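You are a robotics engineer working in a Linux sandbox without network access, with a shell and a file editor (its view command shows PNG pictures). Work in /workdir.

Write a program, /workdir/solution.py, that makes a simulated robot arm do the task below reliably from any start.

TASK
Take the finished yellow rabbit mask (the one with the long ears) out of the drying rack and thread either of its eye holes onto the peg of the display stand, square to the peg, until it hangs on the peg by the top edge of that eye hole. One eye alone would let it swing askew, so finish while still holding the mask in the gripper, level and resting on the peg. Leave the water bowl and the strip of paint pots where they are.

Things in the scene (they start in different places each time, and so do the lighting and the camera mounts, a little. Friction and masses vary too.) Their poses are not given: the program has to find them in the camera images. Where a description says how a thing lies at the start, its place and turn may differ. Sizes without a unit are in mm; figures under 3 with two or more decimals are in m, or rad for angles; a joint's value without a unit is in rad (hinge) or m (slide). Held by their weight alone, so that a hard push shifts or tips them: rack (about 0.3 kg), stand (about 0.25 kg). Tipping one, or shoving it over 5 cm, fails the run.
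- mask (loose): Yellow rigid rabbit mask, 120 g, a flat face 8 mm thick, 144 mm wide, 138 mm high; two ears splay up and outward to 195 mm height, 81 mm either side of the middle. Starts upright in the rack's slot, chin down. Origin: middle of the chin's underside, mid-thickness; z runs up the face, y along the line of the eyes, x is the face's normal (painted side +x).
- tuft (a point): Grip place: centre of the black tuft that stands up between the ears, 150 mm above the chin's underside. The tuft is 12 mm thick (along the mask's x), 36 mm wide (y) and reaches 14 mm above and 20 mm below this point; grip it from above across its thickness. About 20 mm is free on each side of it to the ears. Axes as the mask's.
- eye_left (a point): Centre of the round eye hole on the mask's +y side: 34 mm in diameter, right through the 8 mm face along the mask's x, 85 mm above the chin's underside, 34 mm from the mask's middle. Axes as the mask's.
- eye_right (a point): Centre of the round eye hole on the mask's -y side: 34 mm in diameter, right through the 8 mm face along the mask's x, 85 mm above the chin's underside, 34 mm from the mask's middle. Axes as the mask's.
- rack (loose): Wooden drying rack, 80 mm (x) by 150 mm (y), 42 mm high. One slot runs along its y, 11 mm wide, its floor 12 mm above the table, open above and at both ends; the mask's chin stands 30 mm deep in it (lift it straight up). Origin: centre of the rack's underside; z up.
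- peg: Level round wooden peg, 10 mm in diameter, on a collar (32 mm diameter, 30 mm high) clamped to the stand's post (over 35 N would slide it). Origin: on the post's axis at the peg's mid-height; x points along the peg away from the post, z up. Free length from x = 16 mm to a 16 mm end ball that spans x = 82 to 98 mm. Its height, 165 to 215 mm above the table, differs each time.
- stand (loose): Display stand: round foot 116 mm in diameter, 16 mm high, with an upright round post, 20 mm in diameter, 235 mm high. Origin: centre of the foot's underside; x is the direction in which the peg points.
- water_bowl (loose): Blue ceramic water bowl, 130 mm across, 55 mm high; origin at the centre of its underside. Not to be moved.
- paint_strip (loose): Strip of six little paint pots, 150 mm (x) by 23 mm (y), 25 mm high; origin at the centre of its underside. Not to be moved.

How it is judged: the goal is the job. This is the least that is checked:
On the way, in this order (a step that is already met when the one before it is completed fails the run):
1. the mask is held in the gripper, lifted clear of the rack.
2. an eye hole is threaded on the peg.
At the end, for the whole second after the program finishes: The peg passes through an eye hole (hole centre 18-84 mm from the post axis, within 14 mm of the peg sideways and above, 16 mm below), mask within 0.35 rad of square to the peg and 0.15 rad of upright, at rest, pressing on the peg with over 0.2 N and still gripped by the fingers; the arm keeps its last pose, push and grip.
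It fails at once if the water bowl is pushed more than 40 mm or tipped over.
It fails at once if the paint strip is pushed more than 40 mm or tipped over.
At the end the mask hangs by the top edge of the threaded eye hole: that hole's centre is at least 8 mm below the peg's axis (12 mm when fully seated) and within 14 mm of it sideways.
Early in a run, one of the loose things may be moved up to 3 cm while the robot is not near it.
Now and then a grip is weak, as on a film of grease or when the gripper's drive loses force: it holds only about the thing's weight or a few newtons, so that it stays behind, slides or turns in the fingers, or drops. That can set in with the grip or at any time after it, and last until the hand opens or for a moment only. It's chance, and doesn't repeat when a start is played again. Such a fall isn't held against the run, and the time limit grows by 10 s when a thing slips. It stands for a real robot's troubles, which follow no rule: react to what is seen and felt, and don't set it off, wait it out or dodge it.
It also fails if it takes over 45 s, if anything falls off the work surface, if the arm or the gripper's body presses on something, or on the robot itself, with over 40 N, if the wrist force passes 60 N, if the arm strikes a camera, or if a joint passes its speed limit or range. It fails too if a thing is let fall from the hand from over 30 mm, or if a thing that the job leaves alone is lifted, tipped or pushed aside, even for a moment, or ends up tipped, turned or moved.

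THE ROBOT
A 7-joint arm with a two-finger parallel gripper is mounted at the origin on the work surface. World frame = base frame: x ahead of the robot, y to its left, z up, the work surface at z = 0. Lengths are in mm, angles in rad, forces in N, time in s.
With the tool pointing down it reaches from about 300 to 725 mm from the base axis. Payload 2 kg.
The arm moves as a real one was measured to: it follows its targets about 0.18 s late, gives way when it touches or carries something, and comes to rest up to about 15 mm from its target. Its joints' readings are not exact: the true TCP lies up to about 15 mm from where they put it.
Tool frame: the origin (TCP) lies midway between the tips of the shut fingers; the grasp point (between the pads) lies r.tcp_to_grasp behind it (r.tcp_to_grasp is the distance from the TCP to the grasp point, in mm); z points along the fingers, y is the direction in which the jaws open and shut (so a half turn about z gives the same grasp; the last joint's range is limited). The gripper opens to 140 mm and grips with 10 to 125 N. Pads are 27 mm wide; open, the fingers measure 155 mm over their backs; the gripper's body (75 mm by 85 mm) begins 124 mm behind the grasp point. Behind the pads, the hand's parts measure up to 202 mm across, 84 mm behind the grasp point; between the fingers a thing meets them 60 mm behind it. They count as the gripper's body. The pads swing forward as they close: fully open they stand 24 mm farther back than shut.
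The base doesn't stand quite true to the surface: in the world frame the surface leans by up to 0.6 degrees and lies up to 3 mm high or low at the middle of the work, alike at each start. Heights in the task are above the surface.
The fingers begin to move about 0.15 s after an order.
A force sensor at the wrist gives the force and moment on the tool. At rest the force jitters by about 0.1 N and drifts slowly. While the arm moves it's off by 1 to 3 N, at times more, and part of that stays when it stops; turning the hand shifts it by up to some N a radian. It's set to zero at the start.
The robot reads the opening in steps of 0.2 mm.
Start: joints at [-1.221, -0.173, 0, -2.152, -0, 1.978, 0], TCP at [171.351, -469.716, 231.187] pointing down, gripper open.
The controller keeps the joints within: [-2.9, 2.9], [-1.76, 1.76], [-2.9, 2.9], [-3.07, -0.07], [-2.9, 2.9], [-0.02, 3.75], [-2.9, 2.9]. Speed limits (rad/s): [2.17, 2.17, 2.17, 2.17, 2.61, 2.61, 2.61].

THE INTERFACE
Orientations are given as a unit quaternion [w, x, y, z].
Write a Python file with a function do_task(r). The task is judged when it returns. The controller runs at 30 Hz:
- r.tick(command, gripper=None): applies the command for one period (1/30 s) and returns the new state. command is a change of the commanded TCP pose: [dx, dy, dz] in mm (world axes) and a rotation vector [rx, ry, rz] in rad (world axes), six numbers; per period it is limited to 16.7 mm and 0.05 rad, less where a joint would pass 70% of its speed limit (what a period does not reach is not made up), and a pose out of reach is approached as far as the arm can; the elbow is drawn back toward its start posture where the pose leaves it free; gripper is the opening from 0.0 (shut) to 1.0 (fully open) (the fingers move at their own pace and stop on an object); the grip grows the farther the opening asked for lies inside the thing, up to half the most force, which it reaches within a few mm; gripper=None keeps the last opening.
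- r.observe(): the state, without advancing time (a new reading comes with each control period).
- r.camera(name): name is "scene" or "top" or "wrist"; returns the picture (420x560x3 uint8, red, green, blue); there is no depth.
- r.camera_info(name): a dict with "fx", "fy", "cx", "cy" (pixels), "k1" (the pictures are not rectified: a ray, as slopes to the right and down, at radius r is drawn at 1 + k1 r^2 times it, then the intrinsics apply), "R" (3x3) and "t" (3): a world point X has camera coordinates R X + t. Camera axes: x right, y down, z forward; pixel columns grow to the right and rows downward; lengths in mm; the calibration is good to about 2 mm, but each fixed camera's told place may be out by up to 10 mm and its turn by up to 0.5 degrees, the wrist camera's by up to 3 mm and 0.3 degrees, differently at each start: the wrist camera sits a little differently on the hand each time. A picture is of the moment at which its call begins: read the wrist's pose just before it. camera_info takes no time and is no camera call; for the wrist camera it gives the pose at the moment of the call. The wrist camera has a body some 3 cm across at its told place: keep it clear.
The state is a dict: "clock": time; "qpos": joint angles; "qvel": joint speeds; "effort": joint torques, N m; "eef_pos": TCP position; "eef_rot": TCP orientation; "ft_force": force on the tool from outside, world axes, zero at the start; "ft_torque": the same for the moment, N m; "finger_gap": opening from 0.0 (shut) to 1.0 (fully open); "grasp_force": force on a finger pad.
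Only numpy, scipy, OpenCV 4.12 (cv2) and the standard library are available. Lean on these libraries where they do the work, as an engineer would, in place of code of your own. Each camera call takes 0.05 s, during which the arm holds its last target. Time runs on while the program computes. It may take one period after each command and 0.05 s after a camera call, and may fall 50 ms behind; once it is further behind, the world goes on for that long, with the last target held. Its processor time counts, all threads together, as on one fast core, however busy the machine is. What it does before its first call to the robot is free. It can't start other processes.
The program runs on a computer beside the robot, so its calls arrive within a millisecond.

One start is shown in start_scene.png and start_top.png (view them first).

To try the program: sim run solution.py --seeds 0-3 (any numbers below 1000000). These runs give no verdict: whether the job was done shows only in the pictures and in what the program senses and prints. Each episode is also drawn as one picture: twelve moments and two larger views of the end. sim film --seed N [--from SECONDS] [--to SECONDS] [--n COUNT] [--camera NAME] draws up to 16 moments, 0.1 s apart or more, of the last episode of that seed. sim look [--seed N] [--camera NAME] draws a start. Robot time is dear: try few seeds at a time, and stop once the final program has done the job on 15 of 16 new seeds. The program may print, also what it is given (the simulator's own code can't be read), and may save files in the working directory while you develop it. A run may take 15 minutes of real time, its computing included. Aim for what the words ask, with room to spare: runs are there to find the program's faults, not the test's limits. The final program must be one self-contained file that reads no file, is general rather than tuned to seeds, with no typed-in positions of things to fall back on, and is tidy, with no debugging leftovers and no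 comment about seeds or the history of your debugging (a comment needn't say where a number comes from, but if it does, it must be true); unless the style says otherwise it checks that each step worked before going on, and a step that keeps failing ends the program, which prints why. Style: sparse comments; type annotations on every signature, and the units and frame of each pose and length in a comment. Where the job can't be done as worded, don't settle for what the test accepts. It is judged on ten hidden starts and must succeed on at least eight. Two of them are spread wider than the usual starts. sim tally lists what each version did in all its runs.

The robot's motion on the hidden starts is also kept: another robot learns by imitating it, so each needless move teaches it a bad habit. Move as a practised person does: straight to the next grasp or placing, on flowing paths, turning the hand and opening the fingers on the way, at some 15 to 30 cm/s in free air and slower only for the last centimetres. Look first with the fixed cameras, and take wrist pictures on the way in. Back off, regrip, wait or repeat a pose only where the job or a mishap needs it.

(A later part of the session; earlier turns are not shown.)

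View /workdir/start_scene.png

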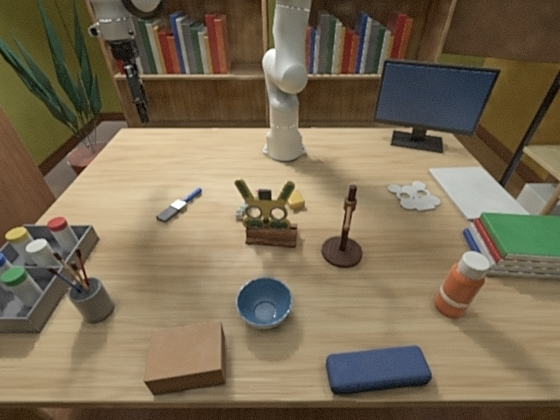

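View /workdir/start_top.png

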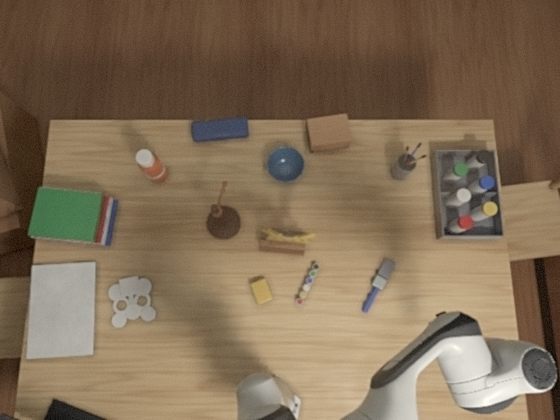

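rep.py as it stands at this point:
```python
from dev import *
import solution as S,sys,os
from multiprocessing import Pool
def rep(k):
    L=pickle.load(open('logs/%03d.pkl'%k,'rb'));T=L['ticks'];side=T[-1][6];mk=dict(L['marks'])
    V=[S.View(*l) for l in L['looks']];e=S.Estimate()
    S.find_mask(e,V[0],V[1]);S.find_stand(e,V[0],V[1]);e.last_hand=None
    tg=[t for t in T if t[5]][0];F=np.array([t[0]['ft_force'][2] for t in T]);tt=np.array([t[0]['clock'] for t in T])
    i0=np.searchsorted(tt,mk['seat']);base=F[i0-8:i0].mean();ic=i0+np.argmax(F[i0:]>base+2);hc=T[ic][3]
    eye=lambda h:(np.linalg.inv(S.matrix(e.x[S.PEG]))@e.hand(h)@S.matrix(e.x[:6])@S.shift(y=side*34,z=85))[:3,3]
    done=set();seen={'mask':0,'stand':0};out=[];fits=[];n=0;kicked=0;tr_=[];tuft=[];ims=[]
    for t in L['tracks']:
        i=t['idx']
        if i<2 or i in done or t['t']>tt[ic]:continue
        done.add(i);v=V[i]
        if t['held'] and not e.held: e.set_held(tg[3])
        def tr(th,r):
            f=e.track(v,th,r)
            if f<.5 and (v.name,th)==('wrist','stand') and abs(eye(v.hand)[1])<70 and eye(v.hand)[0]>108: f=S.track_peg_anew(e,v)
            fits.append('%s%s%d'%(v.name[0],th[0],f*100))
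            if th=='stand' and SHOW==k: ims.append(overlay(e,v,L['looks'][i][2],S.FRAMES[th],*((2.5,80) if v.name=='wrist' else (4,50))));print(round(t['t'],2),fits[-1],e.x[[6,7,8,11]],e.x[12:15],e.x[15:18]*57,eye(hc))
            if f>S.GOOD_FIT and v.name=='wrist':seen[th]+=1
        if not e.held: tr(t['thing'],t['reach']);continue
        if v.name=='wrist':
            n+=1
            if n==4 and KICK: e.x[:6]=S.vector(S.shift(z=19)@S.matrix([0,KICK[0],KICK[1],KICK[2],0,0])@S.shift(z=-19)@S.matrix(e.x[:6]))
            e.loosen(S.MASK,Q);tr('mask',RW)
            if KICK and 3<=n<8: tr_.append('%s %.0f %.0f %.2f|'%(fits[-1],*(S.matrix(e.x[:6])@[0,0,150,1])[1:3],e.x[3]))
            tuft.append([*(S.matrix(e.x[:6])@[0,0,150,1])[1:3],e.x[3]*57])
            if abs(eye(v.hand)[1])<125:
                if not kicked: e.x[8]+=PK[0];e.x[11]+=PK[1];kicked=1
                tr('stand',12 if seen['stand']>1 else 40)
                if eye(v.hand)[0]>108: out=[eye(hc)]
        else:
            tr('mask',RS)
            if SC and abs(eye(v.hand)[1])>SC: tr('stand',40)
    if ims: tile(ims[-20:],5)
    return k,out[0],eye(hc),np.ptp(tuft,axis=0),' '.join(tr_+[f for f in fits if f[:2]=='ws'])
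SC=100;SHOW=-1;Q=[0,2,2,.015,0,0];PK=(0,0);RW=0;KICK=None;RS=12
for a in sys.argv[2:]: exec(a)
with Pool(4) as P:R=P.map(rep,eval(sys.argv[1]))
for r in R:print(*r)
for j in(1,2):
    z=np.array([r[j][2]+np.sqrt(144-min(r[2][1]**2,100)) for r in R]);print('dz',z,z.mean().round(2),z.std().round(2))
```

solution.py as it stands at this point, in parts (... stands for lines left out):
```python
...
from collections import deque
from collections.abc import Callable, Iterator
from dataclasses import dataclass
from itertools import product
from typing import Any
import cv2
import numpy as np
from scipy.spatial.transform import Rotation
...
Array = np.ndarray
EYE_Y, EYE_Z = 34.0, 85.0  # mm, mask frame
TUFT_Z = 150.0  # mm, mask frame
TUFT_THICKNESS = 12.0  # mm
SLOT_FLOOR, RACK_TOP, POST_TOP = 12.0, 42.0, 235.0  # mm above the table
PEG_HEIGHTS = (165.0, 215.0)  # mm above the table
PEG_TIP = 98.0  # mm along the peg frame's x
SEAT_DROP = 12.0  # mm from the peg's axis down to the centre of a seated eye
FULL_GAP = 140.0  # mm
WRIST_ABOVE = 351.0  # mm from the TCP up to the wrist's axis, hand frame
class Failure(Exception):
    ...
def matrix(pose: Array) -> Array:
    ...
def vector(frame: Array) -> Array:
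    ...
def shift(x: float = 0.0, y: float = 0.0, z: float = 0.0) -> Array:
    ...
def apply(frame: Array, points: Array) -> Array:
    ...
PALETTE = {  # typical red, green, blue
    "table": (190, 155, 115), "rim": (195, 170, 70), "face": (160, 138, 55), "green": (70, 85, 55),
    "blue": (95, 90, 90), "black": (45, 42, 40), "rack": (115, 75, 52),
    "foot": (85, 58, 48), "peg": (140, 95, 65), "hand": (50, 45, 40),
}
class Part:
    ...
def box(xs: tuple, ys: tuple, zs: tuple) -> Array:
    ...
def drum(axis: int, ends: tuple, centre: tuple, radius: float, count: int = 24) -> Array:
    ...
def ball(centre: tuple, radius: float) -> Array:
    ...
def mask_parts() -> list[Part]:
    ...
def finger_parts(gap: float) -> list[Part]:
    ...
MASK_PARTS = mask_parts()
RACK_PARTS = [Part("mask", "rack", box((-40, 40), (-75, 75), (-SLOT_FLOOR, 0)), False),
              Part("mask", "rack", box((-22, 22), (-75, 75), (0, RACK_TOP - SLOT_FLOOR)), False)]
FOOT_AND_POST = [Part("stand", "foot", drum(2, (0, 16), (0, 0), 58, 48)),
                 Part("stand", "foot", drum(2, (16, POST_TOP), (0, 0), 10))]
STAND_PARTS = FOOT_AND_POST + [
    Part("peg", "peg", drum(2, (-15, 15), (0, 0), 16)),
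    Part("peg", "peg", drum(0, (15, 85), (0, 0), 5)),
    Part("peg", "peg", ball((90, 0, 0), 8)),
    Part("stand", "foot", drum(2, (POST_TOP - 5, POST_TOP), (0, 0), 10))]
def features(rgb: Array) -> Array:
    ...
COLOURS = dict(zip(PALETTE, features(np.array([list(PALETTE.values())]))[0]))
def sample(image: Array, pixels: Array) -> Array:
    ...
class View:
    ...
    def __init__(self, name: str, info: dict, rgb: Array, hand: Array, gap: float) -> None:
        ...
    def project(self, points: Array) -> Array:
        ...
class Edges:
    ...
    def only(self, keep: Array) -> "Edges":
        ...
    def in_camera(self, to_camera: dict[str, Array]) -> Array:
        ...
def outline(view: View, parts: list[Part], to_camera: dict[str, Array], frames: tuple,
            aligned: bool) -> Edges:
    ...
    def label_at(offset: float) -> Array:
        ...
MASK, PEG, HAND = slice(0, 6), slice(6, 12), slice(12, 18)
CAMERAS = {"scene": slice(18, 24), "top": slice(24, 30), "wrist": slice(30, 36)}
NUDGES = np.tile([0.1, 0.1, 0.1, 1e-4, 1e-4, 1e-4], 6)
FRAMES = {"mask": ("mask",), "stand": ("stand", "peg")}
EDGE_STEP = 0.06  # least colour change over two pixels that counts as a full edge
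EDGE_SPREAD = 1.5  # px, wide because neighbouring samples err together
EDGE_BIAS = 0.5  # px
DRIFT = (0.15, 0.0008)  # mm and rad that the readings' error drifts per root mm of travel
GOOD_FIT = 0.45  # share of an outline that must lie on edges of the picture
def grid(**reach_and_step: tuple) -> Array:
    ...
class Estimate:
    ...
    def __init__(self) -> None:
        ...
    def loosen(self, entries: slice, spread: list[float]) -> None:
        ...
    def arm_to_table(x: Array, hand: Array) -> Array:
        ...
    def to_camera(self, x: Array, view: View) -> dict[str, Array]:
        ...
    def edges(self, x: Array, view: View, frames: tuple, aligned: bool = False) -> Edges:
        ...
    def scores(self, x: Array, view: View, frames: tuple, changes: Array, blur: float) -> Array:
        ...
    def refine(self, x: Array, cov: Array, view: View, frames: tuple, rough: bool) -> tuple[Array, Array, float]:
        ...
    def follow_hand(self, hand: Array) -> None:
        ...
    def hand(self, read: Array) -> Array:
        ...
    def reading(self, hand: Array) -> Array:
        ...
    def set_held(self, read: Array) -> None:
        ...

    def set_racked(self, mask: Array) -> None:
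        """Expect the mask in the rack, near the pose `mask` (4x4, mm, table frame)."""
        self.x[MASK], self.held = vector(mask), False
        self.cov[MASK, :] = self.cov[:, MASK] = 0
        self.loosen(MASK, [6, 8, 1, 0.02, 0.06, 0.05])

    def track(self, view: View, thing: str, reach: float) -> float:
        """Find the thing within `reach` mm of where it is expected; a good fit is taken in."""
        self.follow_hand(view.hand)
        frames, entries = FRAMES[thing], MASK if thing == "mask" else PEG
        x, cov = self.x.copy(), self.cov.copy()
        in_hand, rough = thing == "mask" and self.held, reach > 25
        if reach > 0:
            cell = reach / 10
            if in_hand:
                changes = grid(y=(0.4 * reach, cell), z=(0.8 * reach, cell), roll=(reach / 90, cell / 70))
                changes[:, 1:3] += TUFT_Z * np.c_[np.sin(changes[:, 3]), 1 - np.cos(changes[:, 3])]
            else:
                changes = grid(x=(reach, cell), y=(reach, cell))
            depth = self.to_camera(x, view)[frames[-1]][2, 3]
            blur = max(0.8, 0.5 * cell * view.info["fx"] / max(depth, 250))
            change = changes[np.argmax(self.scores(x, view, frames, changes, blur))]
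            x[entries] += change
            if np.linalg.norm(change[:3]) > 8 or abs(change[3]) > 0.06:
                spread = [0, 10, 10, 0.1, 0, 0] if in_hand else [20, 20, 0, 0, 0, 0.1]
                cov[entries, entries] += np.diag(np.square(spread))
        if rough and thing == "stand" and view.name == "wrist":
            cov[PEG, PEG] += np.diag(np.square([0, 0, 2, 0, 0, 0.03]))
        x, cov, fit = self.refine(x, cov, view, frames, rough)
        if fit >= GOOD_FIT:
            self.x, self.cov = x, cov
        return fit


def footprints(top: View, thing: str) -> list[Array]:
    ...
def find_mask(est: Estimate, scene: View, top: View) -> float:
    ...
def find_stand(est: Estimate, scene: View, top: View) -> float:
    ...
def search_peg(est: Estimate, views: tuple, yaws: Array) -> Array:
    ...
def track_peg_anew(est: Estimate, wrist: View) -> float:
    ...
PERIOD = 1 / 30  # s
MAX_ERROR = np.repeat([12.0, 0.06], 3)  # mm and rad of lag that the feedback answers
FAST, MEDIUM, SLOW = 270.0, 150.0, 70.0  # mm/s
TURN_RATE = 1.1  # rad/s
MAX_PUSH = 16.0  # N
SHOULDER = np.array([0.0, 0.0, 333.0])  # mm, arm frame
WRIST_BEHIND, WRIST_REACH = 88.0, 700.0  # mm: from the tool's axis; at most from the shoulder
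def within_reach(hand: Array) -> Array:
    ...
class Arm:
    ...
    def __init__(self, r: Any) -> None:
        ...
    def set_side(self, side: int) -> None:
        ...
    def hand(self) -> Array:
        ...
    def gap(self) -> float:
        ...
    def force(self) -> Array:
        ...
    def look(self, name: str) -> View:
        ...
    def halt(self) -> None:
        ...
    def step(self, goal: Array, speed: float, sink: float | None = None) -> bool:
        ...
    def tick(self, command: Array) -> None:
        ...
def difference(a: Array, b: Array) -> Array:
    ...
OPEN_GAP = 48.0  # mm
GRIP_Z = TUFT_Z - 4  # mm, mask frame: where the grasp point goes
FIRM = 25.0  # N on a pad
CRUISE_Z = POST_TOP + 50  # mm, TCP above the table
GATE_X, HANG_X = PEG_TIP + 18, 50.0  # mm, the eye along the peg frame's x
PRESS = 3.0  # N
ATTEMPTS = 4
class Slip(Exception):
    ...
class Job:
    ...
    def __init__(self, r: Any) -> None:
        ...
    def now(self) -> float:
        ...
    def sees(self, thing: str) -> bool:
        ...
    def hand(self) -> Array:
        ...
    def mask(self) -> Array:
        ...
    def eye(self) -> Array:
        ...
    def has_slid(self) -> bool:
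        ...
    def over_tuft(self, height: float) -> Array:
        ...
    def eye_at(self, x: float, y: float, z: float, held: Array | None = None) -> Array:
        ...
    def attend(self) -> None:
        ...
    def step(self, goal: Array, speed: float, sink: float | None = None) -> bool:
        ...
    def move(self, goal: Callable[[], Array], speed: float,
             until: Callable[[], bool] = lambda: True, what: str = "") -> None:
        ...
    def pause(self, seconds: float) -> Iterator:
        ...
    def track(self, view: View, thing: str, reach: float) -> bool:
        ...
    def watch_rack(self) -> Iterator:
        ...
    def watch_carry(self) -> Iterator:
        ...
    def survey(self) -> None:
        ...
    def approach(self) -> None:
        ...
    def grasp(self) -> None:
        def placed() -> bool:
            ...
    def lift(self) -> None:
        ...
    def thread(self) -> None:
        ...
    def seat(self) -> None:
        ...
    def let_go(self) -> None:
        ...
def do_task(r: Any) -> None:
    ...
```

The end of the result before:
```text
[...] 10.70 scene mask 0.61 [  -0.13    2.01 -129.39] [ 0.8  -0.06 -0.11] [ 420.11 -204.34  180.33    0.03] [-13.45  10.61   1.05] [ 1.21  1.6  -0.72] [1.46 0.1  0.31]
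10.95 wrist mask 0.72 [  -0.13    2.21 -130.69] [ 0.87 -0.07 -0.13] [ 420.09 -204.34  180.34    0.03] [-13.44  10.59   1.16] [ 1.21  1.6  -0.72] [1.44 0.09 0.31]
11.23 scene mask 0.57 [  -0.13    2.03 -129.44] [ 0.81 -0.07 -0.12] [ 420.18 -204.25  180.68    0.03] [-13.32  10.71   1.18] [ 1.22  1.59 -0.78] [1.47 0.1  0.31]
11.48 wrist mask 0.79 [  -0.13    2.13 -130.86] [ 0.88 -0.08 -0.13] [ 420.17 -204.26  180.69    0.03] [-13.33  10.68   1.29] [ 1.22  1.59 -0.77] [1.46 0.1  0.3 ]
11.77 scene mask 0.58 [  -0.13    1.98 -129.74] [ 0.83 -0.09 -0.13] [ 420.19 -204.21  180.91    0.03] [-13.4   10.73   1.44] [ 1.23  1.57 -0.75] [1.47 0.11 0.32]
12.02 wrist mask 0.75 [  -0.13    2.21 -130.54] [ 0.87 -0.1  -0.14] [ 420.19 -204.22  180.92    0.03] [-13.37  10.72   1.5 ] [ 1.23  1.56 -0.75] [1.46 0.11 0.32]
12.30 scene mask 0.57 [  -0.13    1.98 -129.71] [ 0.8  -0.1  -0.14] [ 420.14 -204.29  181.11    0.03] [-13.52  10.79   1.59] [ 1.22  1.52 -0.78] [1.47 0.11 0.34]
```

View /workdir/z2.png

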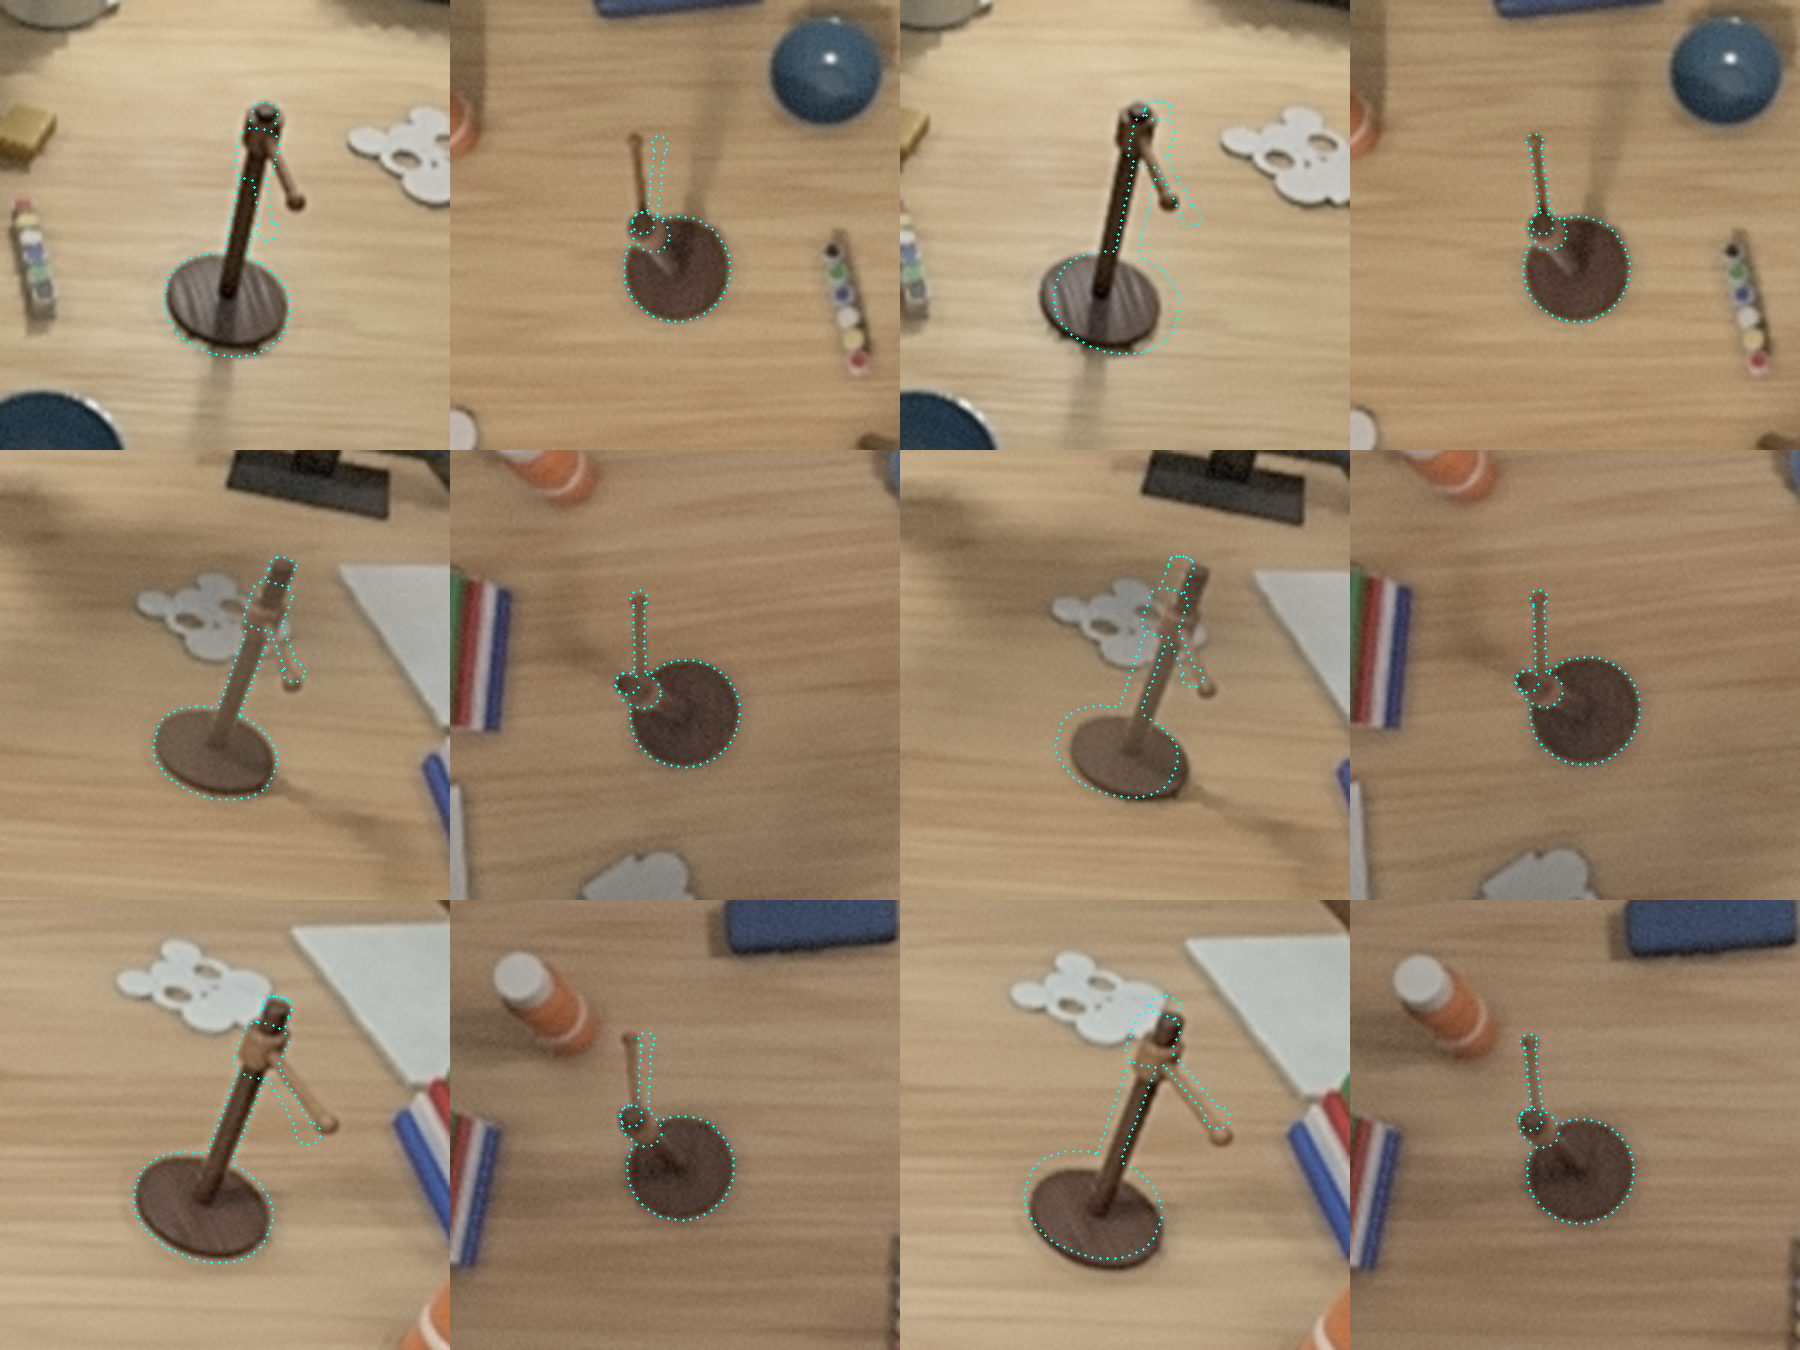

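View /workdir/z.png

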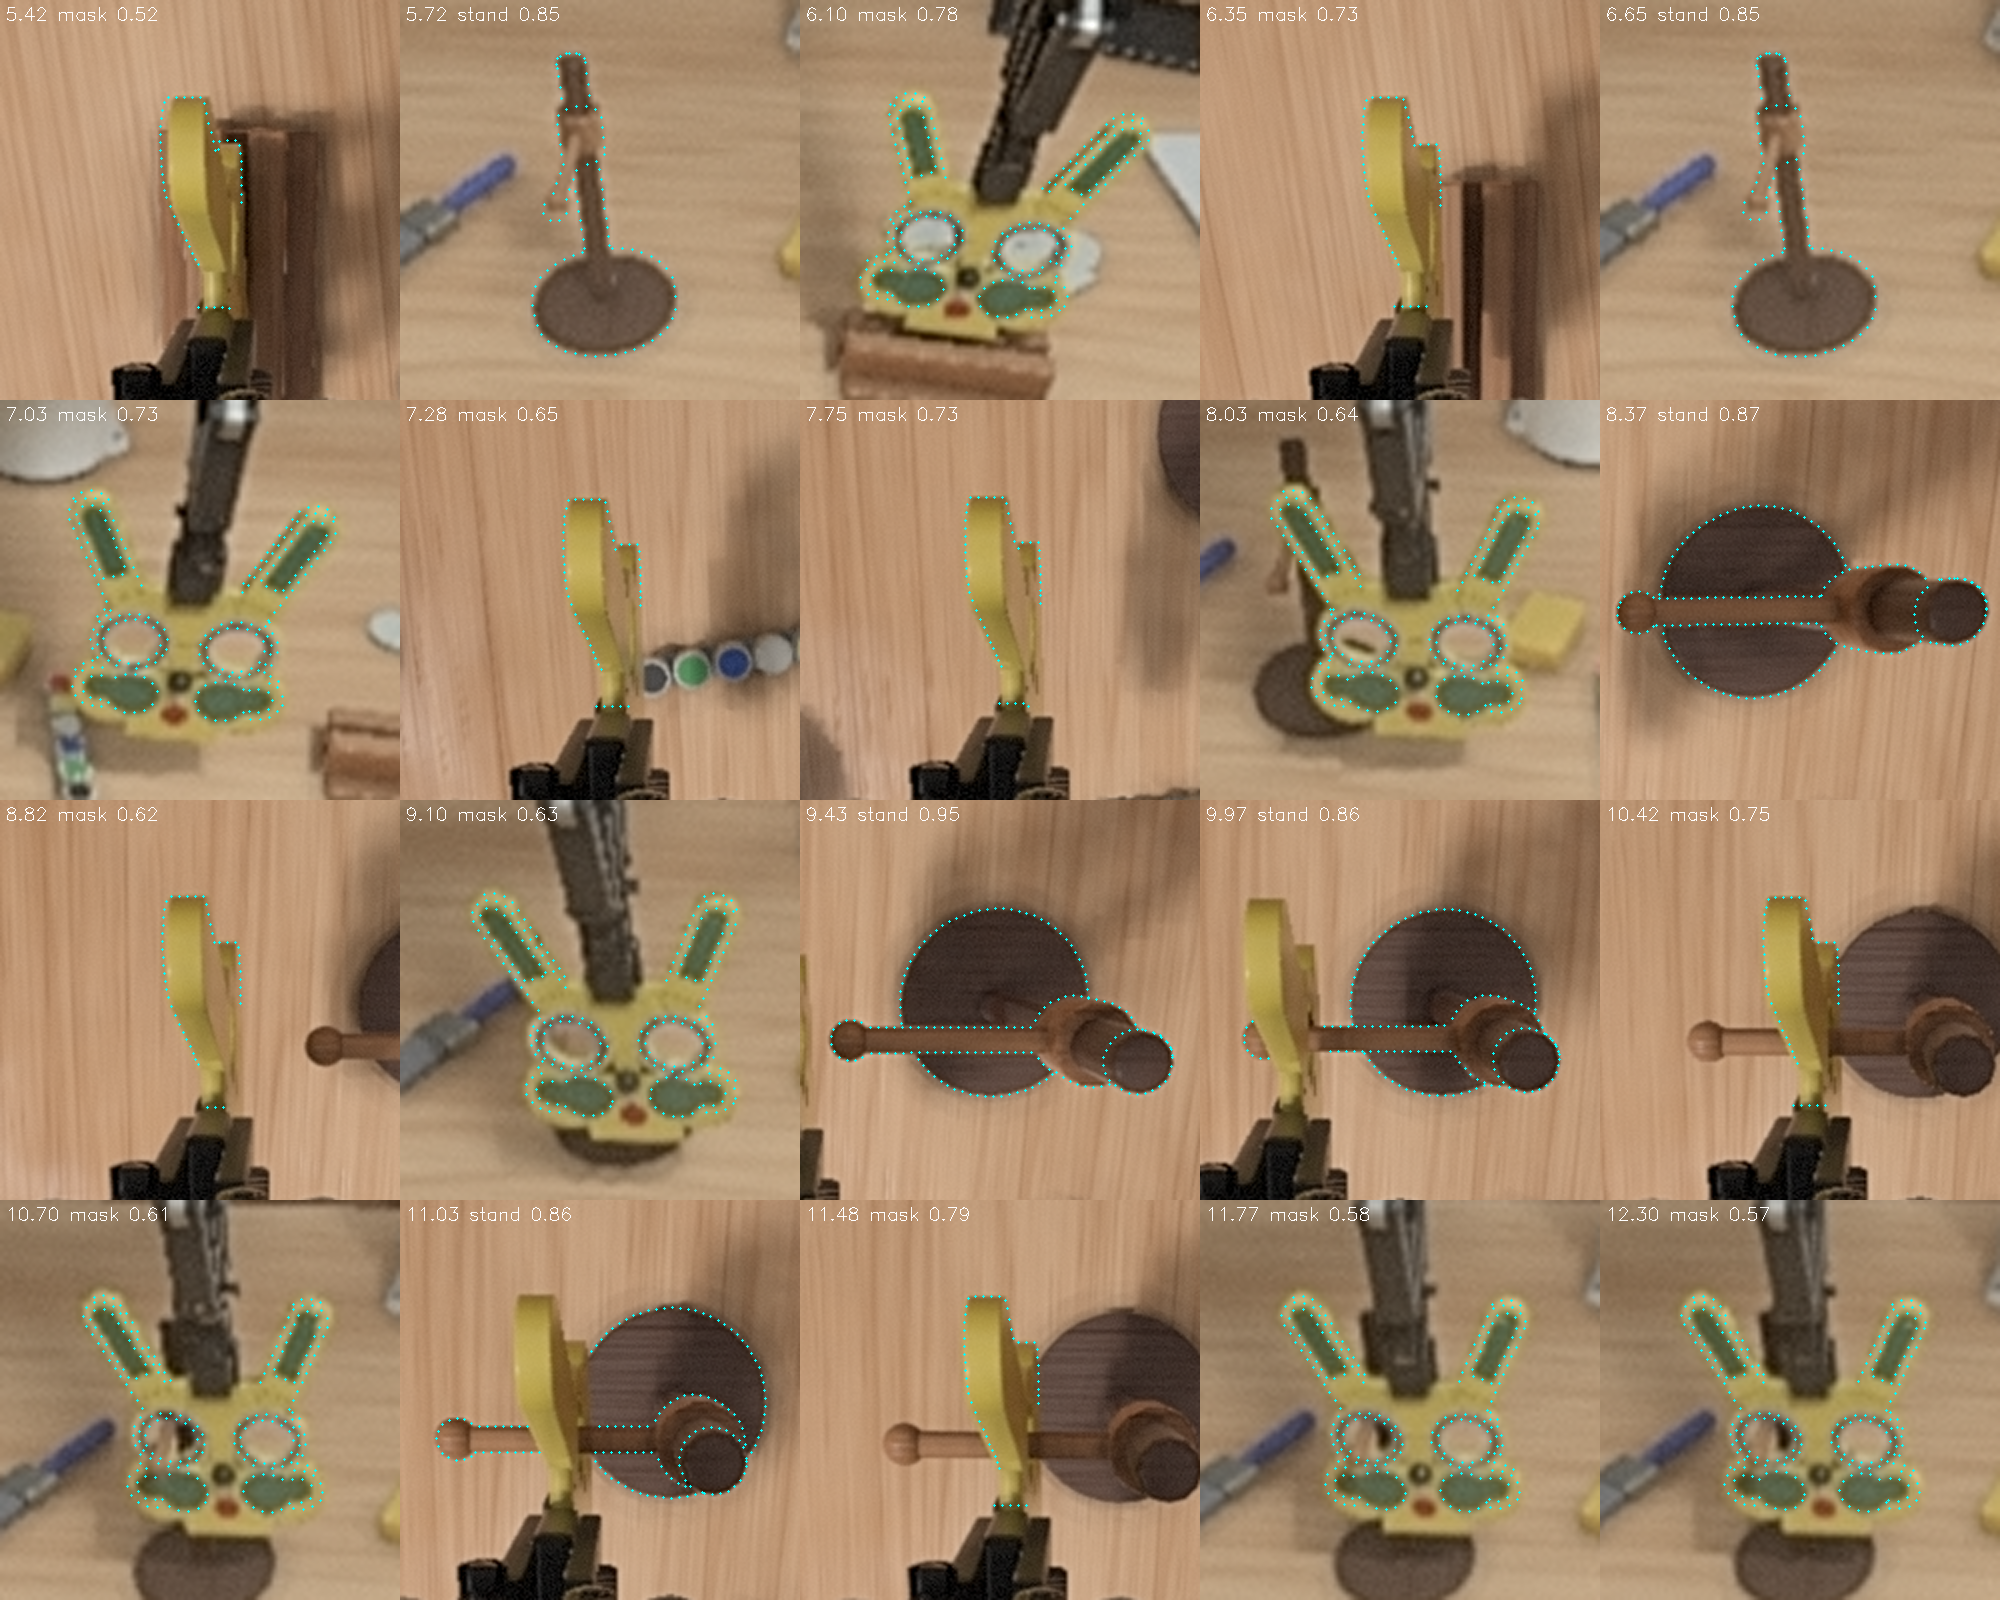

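```bash
cd /workdir; python3 - <<'E'
s=open('solution.py').read()
s=s.replace('''            if np.linalg.norm(change[:3]) > 8 or abs(change[3]) > 0.06:
''','''            if self.has_moved(x, view, frames[-1], cell):
''')
s=s.replace('''    def track(self, view: View, thing: str, reach: float) -> float''','''    def has_moved(self, x: Array, view: View, frame: str, cell: float) -> bool:
        """Whether the state x, found on a grid of `cell` mm, is too far off for errors to explain."""
        states = np.vstack([self.x, x, self.x + np.diag(NUDGES)])
        places = self.to_camera(states, view)[frame][:, :3, 3]
        slope, away = (places[2:] - places[0]).T / NUDGES, places[1] - places[0]
        return bool(away @ np.linalg.solve(slope @ self.cov @ slope.T + (cell ** 2 / 2 + 2) * np.eye(3), away) > 9)

    def track(self, view: View, thing: str, reach: float) -> float''')
open('solution.py','w').write(s)
s=open('rep.py').read()
s=s.replace("    tg=","    if 'seat' not in mk: return k,np.zeros(3)+[0,0,-12],np.zeros(3)+[0,0,-12],S.find_stand(S.Estimate(),V[0],V[1]),fs\n    tg=").replace("S.find_stand(e,V[0],V[1]);","fs=S.find_stand(e,V[0],V[1]);").replace("e.x[[8,11]],e.x[12:15],e.x[15:18]*57","")
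s=s.replace("' '.join(tr_+[f for f in fits if f[:2]=='ws'])","round(fs,2),' '.join(tr_+[f for f in fits if int(f[2:])<50])")
s=s.replace("    z=np.array([r[j][2]","    R=[r for r in R if r[1][0]];z=np.array([r[j][2]").replace("print('dz',z,","print('dz',z.round(1),")
open('rep.py','w').write(s)
E
export OMP_NUM_THREADS=1; python3 rep.py "range(23)"; python3 rep.py "range(23)" "Q=[0,.5,.5,.005,0,0]" | tail -2;python3 rep.py "range(23)" "Q=[0,.5,.5,.005,0,0]" S.EDGE_BIAS=.01 | tail -2; python3 rep.py "range(23)" "Q=[0,.5,.5,.005,0,0]" SC=1 | tail -2; python3 rep.py "range(23)" "Q=[0,.5,.5,.005,0,0]" "S.DRIFT=(.08,.0008)" | tail -2
```

```text
multiprocessing.pool.RemoteTraceback: 
"""
Traceback (most recent call last):
  File "/workdir/rep.py", line 5, in rep
    L=pickle.load(open('logs/%03d.pkl'%k,'rb'));T=L['ticks'];side=T[-1][6];mk=dict(L['marks'])
                                                                  ~^^^^
IndexError: list index out of range
"""

The above exception was the direct cause of the following exception:

Traceback (most recent call last):
  File "/workdir/rep.py", line 42, in <module>
    with Pool(4) as P:R=P.map(rep,eval(sys.argv[1]))
                        ~~~~~^^^^^^^^^^^^^^^^^^^^^^^
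IndexError: list index out of range
multiprocessing.pool.RemoteTraceback: 
"""
Traceback (most recent call last):
  File "/workdir/rep.py", line 5, in rep
    L=pickle.load(open('logs/%03d.pkl'%k,'rb'));T=L['ticks'];side=T[-1][6];mk=dict(L['marks'])
                                                                  ~^^^^
IndexError: list index out of range
"""

The above exception was the direct cause of the following exception:

Traceback (most recent call last):
  File "/workdir/rep.py", line 42, in <module>
    with Pool(4) as P:R=P.map(rep,eval(sys.argv[1]))
                        ~~~~~^^^^^^^^^^^^^^^^^^^^^^^
IndexError: list index out of range
multiprocessing.pool.RemoteTraceback: 
"""
Traceback (most recent call last):
  File "/workdir/rep.py", line 5, in rep
    L=pickle.load(open('logs/%03d.pkl'%k,'rb'));T=L['ticks'];side=T[-1][6];mk=dict(L['marks'])
                                                                  ~^^^^
IndexError: list index out of range
"""

The above exception was the direct cause of the following exception:

Traceback (most recent call last):
  File "/workdir/rep.py", line 42, in <module>
    with Pool(4) as P:R=P.map(rep,eval(sys.argv[1]))
                        ~~~~~^^^^^^^^^^^^^^^^^^^^^^^
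IndexError: list index out of range
multiprocessing.pool.RemoteTraceback: 
"""
Traceback (most recent call last):
  File "/workdir/rep.py", line 5, in rep
    L=pickle.load(open('logs/%03d.pkl'%k,'rb'));T=L['ticks'];side=T[-1][6];mk=dict(L['marks'])
                                                                  ~^^^^
IndexError: list index out of range
"""

The above exception was the direct cause of the following exception:

Traceback (most recent call last):
  File "/workdir/rep.py", line 42, in <module>
    with Pool(4) as P:R=P.map(rep,eval(sys.argv[1]))
                        ~~~~~^^^^^^^^^^^^^^^^^^^^^^^
IndexError: list index out of range
multiprocessing.pool.RemoteTraceback: 
"""
Traceback (most recent call last):
  File "/workdir/rep.py", line 5, in rep
    L=pickle.load(open('logs/%03d.pkl'%k,'rb'));T=L['ticks'];side=T[-1][6];mk=dict(L['marks'])
                                                                  ~^^^^
IndexError: list index out of range
"""

The above exception was the direct cause of the following exception:

Traceback (most recent call last):
  File "/workdir/rep.py", line 42, in <module>
    with Pool(4) as P:R=P.map(rep,eval(sys.argv[1]))
                        ~~~~~^^^^^^^^^^^^^^^^^^^^^^^
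IndexError: list index out of range
```

```bash
cd /workdir; sed -i 's/side=T\[-1\]\[6\]/side=T[-1][6] if T else 1/' rep.py
export OMP_NUM_THREADS=1; (python3 rep.py "range(23)" && python3 rep.py "range(23)" "Q=[0,.5,.5,.005,0,0]" | tail -2 && python3 rep.py "range(23)" "Q=[0,.5,.5,.005,0,0]" S.EDGE_BIAS=.01 | tail -2 && python3 rep.py "range(23)" "Q=[0,.5,.5,.005,0,0]" SC=1 | tail -2 && python3 rep.py "range(23)" "Q=[0,.5,.5,.005,0,0]" "S.DRIFT=(.08,.0008)" | tail -2) 2>&1 | tail -40
```

```text
0 [ 47.44  -2.13 -13.96] [ 47.28  -3.54 -12.42] [0.92 2.35 1.18] 0.8 
1 [ 48.71  -2.28 -11.48] [47.6  -3.12 -9.94] [1.14 4.79 0.36] 0.86 
2 [ 49.67  -0.66 -12.51] [ 49.13  -1.59 -11.67] [0.59 1.92 0.89] 0.8 
3 [ 48.62   1.33 -14.53] [ 47.87   1.84 -14.53] [0.72 3.04 0.9 ] 0.89 wm0
4 [ 46.76  -0.62 -11.41] [ 46.21  -0.26 -10.9 ] [1.55 4.72 2.01] 0.88 wm0
5 [ 55.71  -1.22 -12.68] [ 54.69  -1.72 -10.33] [0.77 3.75 0.76] 0.84 ws48
6 [ 47.67   0.19 -10.18] [47.   -0.03 -9.87] [0.9  2.46 1.07] 0.88 wm0
7 [  0.   0. -12.] [  0.   0. -12.] 0.8083333373069763 0.8524590134620667
8 [ 48.64   1.2  -12.25] [ 48.26   0.52 -11.51] [0.77 1.72 0.31] 0.82 wm0
9 [ 48.78   1.45 -11.05] [47.52 -0.88 -9.18] [0.52 3.68 0.55] 0.92 
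10 [ 49.42   1.2  -10.28] [ 48.95   0.67 -10.45] [1.11 2.36 0.23] 0.85 wm0
11 [ 49.46   0.55 -10.8 ] [ 48.8    0.95 -11.55] [0.94 1.62 0.37] 0.78 wm0
12 [ 49.01  -0.22 -14.25] [ 48.38  -1.14 -12.23] [0.47 1.35 0.64] 0.86 
13 [  0.   0. -12.] [  0.   0. -12.] 0.9073613286018372 0.9062587022781372
14 [ 50.63   0.2  -16.68] [ 49.69  -0.38 -17.14] [0.78 5.12 0.68] 0.89 
15 [ 47.63  -0.76 -12.56] [ 47.78  -1.04 -12.64] [0.85 1.72 1.53] 0.88 wm0
16 [ 49.89   0.28 -10.53] [ 49.52   0.58 -10.52] [0.46 4.58 0.37] 0.88 
17 [  0.   0. -12.] [  0.   0. -12.] 0.8596000671386719 0.8603088855743408
18 [ 47.62  -0.34 -12.56] [ 47.61  -0.76 -11.79] [0.63 1.01 0.3 ] 0.84 wm0
19 [ 48.46   0.64 -11.77] [ 48.07  -0.22 -11.28] [0.58 3.47 0.53] 0.9 wm0
20 [ 49.67   1.79 -15.86] [ 48.59   0.54 -13.16] [0.27 5.92 0.57] 0.75 ws46 ws0
21 [ 48.66   2.3  -13.44] [ 48.69   0.49 -12.03] [2.33 3.17 0.67] 0.83 
22 [ 48.17   0.39 -11.75] [ 47.46  -1.46 -13.67] [0.6  3.7  1.11] 0.84 
dz [-2.5  0.1 -0.6 -2.7  0.6 -0.8  1.8 -0.3  0.9  1.7  1.2 -2.3 -4.7 -0.6  1.5 -0.6  0.2 -3.9 -1.4  0.2] -0.61 1.77
dz [-1.   1.6  0.2 -2.7  1.1  1.6  2.1  0.5  2.8  1.5  0.4 -0.3 -5.1 -0.7  1.5  0.2  0.7 -1.2 -0.  -1.8] 0.07 1.78
dz [-2.  -0.6 -0.4 -2.2 -0.  -0.3  1.8 -0.5 -0.2  1.6  0.9 -2.2 -3.2 -0.7  1.2 -0.6  0.3 -1.9 -1.   0.1] -0.49 1.3
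dz [-0.5  1.3  0.5 -2.3  0.6  0.5  2.5  0.2  1.7  1.9  0.9 -0.4 -2.7 -0.6  1.5  0.2  1.5 -0.1  0.3 -0.4] 0.34 1.28
dz [ 1.2  0.7  2.7 -1.1 -0.3  0.9  1.8  0.7  1.9  2.   0.5  1.4 -3.5 -0.4  1.6 -0.3  0.2 -1.6  1.9  2.7] 0.64 1.49
dz [ 1.   3.3  1.8 -1.4  0.8  1.6  2.6  1.2  3.6  2.8  1.8  1.7 -3.2 -0.1  1.7  0.4  1.9 -0.6  1.6  1.8] 1.21 1.56
dz [-1.8 -0.6 -0.3 -2.2  0.  -0.2  1.7 -0.4 -0.   1.6  0.7 -2.3 -3.1 -1.1  0.8 -0.6  0.4 -3.  -1.   0.3] -0.57 1.34
dz [-0.2  1.2  0.6 -2.   0.7  0.6  2.5  0.3  1.6  1.9  0.9 -0.4 -2.5 -0.9  1.3  0.2  1.5 -0.5  0.3 -0.4] 0.34 1.21
dz [-2.  -1.  -0.4 -1.9 -0.2  0.3  1.8 -0.2 -0.3  1.5  1.8 -2.1 -2.9 -0.9  0.9 -0.6  0.7 -2.8 -1.4 -0.4] -0.5 1.37
dz [-0.7  1.   0.2 -2.3  0.5  1.   2.4  0.2  1.5  1.9  0.9 -0.4 -2.5 -0.8  1.3  0.1  1.4 -1.  -0.2 -0.8] 0.18 1.27
```

```bash
cd /workdir; python3 - <<'E'
s=open('rep.py').read()
s=s.replace("e.loosen(S.MASK,Q);tr('mask',RW)","""e.loosen(S.MASK,Q);f=tr('mask',RW);ok=f>max(.45,lastf-.2);lastf=f
            if not ok: e.loosen(S.MASK,[0,5,5,.05,0,0]);fits.append('!!0')""").replace("kicked=0;","kicked=0;lastf=0;ok=1;").replace("tr('mask',RS)","tr('mask',12 if ok else 40)").replace("seen[th]+=1\n","seen[th]+=1\n            return f\n").replace("Q=[0,2,2,.015,0,0]","Q=[0,.7,.7,.006,0,0]")
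open('rep.py','w').write(s)
E
export OMP_NUM_THREADS=1; python3 rep.py "range(23)" | cut -d']' -f3- | tr '\n' ';' ; for k in "(0,4,0)" "(0,7,0)" "(0,11,0)" "(0,0,.07)"; do echo; echo $k; python3 rep.py "(8,9,12,14,16,20,21,22)" KICK=$k | cut -d']' -f2,4- ; done
```

```text
 [0.85 2.2  0.9 ] 0.8 ; [1.1  4.03 0.27] 0.86 !!0; [0.62 1.06 0.86] 0.8 ; [0.75 2.22 0.76] 0.89 wm0; [1.34 3.67 1.47] 0.88 wm0 !!0 !!0; [0.62 1.79 0.48] 0.84 ws41; [0.76 2.33 0.59] 0.88 wm0; 0.8083333373069763 0.8524590134620667; [0.64 1.37 0.26] 0.82 wm0; [0.58 3.29 0.38] 0.92 ; [1.16 2.93 0.16] 0.85 wm0; [0.94 0.75 0.33] 0.78 wm0; [0.33 0.8  0.46] 0.86 ; 0.9073613286018372 0.9062587022781372; [0.69 2.95 0.69] 0.89 ; [0.7  1.04 1.08] 0.88 wm0 sm49 wm46; [0.37 4.52 0.18] 0.88 ; 0.8596000671386719 0.8603088855743408; [0.59 1.07 0.23] 0.84 wm0; [0.55 4.13 0.36] 0.9 wm0; [0.4  4.97 0.29] 0.75 ws41 ws0; [2.43 1.59 0.41] 0.83 ; [0.38 2.08 0.6 ] 0.84 ;;;
(0,4,0)
 [ 48.27   0.53 -11.65] 0.82 wm83 1 23 0.00| wm65 1 26 0.01| wm76 1 25 0.01| wm79 1 24 0.01| wm73 1 24 0.01| wm0
 [47.5  -0.97 -9.76] 0.92 wm66 1 21 -0.02| wm89 1 25 -0.02| wm93 2 24 -0.02| wm89 2 24 -0.02| wm84 2 24 -0.01|
 [ 48.39  -1.18 -12.32] 0.86 wm69 1 23 -0.01| wm63 2 26 -0.01| wm59 1 26 -0.01| wm60 1 25 -0.01| wm72 1 25 -0.01|
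 [ 49.55  -0.19 -14.1 ] 0.89 wm59 -1 21 0.01| wm62 -1 23 0.01| wm53 -0 22 0.01| wm57 -0 21 0.01| wm57 -0 22 0.01|
 [ 49.58   0.4  -10.48] 0.88 wm61 1 22 0.00| wm69 1 25 0.00| wm63 1 25 0.00| wm68 1 25 0.00| wm66 1 26 0.00|
 [ 48.79   0.07 -12.14] 0.75 wm74 -0 22 0.00| wm58 -0 25 0.00| wm66 -0 26 -0.00| wm67 -1 26 -0.00| wm64 -1 26 -0.00| ws45 ws0
 [ 48.52   0.57 -11.93] 0.83 wm57 2 23 -0.00| !!0 2 27 -0.00| wm75 1 23 -0.01| wm80 0 22 -0.01| wm79 0 22 -0.01| wm44 !!0
 [ 47.45  -1.09 -12.6 ] 0.84 wm74 -1 26 -0.00| wm59 -0 28 -0.01| wm71 -0 27 -0.01| wm83 -1 26 -0.01| wm81 -1 26 -0.01|
 -0.67 1.34
 0.11 1.23

(0,7,0)
 [ 48.27   0.39 -10.18] 0.82 wm83 1 23 0.00| wm70 0 29 0.01| wm90 -0 28 0.01| wm81 -1 27 0.02| wm83 -1 27 0.02| wm0
 [47.5  -1.03 -9.68] 0.92 wm66 1 21 -0.02| wm60 2 26 -0.02| wm91 2 25 -0.02| wm84 2 24 -0.02| wm85 2 24 -0.01|
 [ 48.38  -1.2  -12.53] 0.86 wm69 1 23 -0.01| !!0 2 29 -0.01| wm64 1 24 -0.01| wm71 1 23 -0.01| wm77 1 24 -0.01| wm46 !!0
 [ 49.6   -0.14 -14.64] 0.89 wm59 -1 21 0.01| !!0 -1 28 0.01| wm66 0 19 0.01| wm73 0 18 0.02| wm57 -0 20 0.01| wm42 !!0
 [ 49.71   0.38 -10.7 ] 0.88 wm61 1 22 0.00| wm48 1 27 0.00| wm51 1 26 0.00| wm62 1 26 0.00| wm66 1 26 0.00| wm48
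 [ 48.88  -0.02 -12.68] 0.75 wm74 -0 22 0.00| !!0 -0 29 0.00| wm68 -0 22 0.00| wm64 -1 24 -0.00| wm61 -1 25 -0.01| wm41 !!0 ws42 ws0
 [ 48.52   0.59 -11.91] 0.83 wm57 2 23 -0.00| !!0 2 30 -0.00| wm72 1 23 -0.01| wm78 1 23 -0.01| wm78 0 22 -0.01| wm27 !!0
 [ 47.46  -0.98 -12.8 ] 0.84 wm74 -1 26 -0.00| !!0 -1 33 -0.01| wm78 -1 26 -0.01| wm84 -1 26 -0.01| wm81 -1 25 -0.01| wm39 !!0
 -0.74 1.77
 0.09 1.53

(0,11,0)
 [ 48.27   0.55 -11.64] 0.82 wm83 1 23 0.00| !!0 1 34 0.00| wm74 1 24 0.01| wm78 1 24 0.01| wm74 1 24 0.01| wm0 wm29 !!0
 [47.53 -1.04 -9.68] 0.92 wm66 1 21 -0.02| !!0 1 32 -0.02| wm96 2 23 -0.02| wm84 2 23 -0.02| wm86 2 23 -0.01| wm40 !!0
 [ 48.29  -1.13 -12.04] 0.86 wm69 1 23 -0.01| !!0 1 34 -0.01| wm71 1 24 -0.00| wm70 1 24 -0.01| wm77 1 24 -0.01| wm23 !!0
 [ 49.62  -0.19 -14.8 ] 0.89 wm59 -1 21 0.01| !!0 -1 32 0.01| wm64 -0 20 0.01| wm66 -0 19 0.01| wm54 -0 20 0.01| wm21 !!0
 [ 49.56   0.42 -10.62] 0.88 wm61 1 22 0.00| !!0 1 33 0.00| wm65 1 25 0.01| wm71 1 25 0.00| wm68 1 26 0.00| wm20 !!0
 [ 48.87  -0.01 -12.58] 0.75 wm74 -0 22 0.00| !!0 -0 33 0.00| wm75 -0 22 0.00| wm64 -1 25 -0.00| wm65 -1 25 -0.00| wm41 !!0 ws42 ws0
 [ 48.48   0.67 -11.64] 0.83 wm57 2 23 -0.00| !!0 2 34 -0.00| wm71 1 25 -0.02| wm78 1 24 -0.02| wm81 1 24 -0.02| wm29 !!0
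 [ 47.45  -1.   -12.52] 0.84 wm74 -1 26 -0.00| !!0 -1 37 -0.01| wm79 -1 26 -0.01| wm83 -1 26 -0.01| wm81 -1 26 -0.01| wm20 !!0
 -0.8 1.35
 0.04 1.41

(0,0,.07)
 [ 48.27   0.57 -11.68] 0.82 wm83 1 23 0.00| !!0 3 23 0.07| wm77 2 23 0.01| wm73 1 23 0.01| wm74 1 23 0.01| wm0 wm45 !!0
 [ 47.02  -0.97 -10.09] 0.92 wm66 1 21 -0.02| wm67 3 21 0.04| wm72 3 21 0.04| wm65 3 21 0.03| wm68 3 21 0.02|
 [ 48.35  -1.12 -12.36] 0.86 wm69 1 23 -0.01| !!0 3 23 0.05| wm59 1 24 -0.00| wm64 1 24 -0.01| wm76 1 24 -0.01| wm45 !!0
 [ 49.47  -0.   -14.29] 0.89 wm59 -1 21 0.01| wm61 1 21 0.07| wm63 1 21 0.07| wm54 1 20 0.07| wm49 1 23 0.05| wm49 wm38 !!0
 [ 49.29   1.02 -10.7 ] 0.88 wm61 1 22 0.00| wm50 3 22 0.06| wm56 3 23 0.06| wm56 2 24 0.05| wm63 2 26 0.04|
 [ 48.68   0.31 -13.95] 0.75 wm74 -0 22 0.00| wm60 1 21 0.07| wm65 -0 20 0.00| wm66 -0 23 0.00| wm67 -0 24 0.00| ws43 ws0
 [ 48.51   0.79 -11.73] 0.83 wm57 2 23 -0.00| !!0 1 23 0.07| wm60 2 24 0.00| wm73 1 23 -0.00| wm82 1 22 -0.01| wm31 !!0
 [ 47.44  -0.95 -12.55] 0.84 wm74 -1 26 -0.00| !!0 -1 26 0.06| wm73 -0 26 -0.00| wm80 -1 26 -0.01| wm77 -1 26 -0.01| wm42 !!0
 -1.15 1.46
 -0.2 1.35
```

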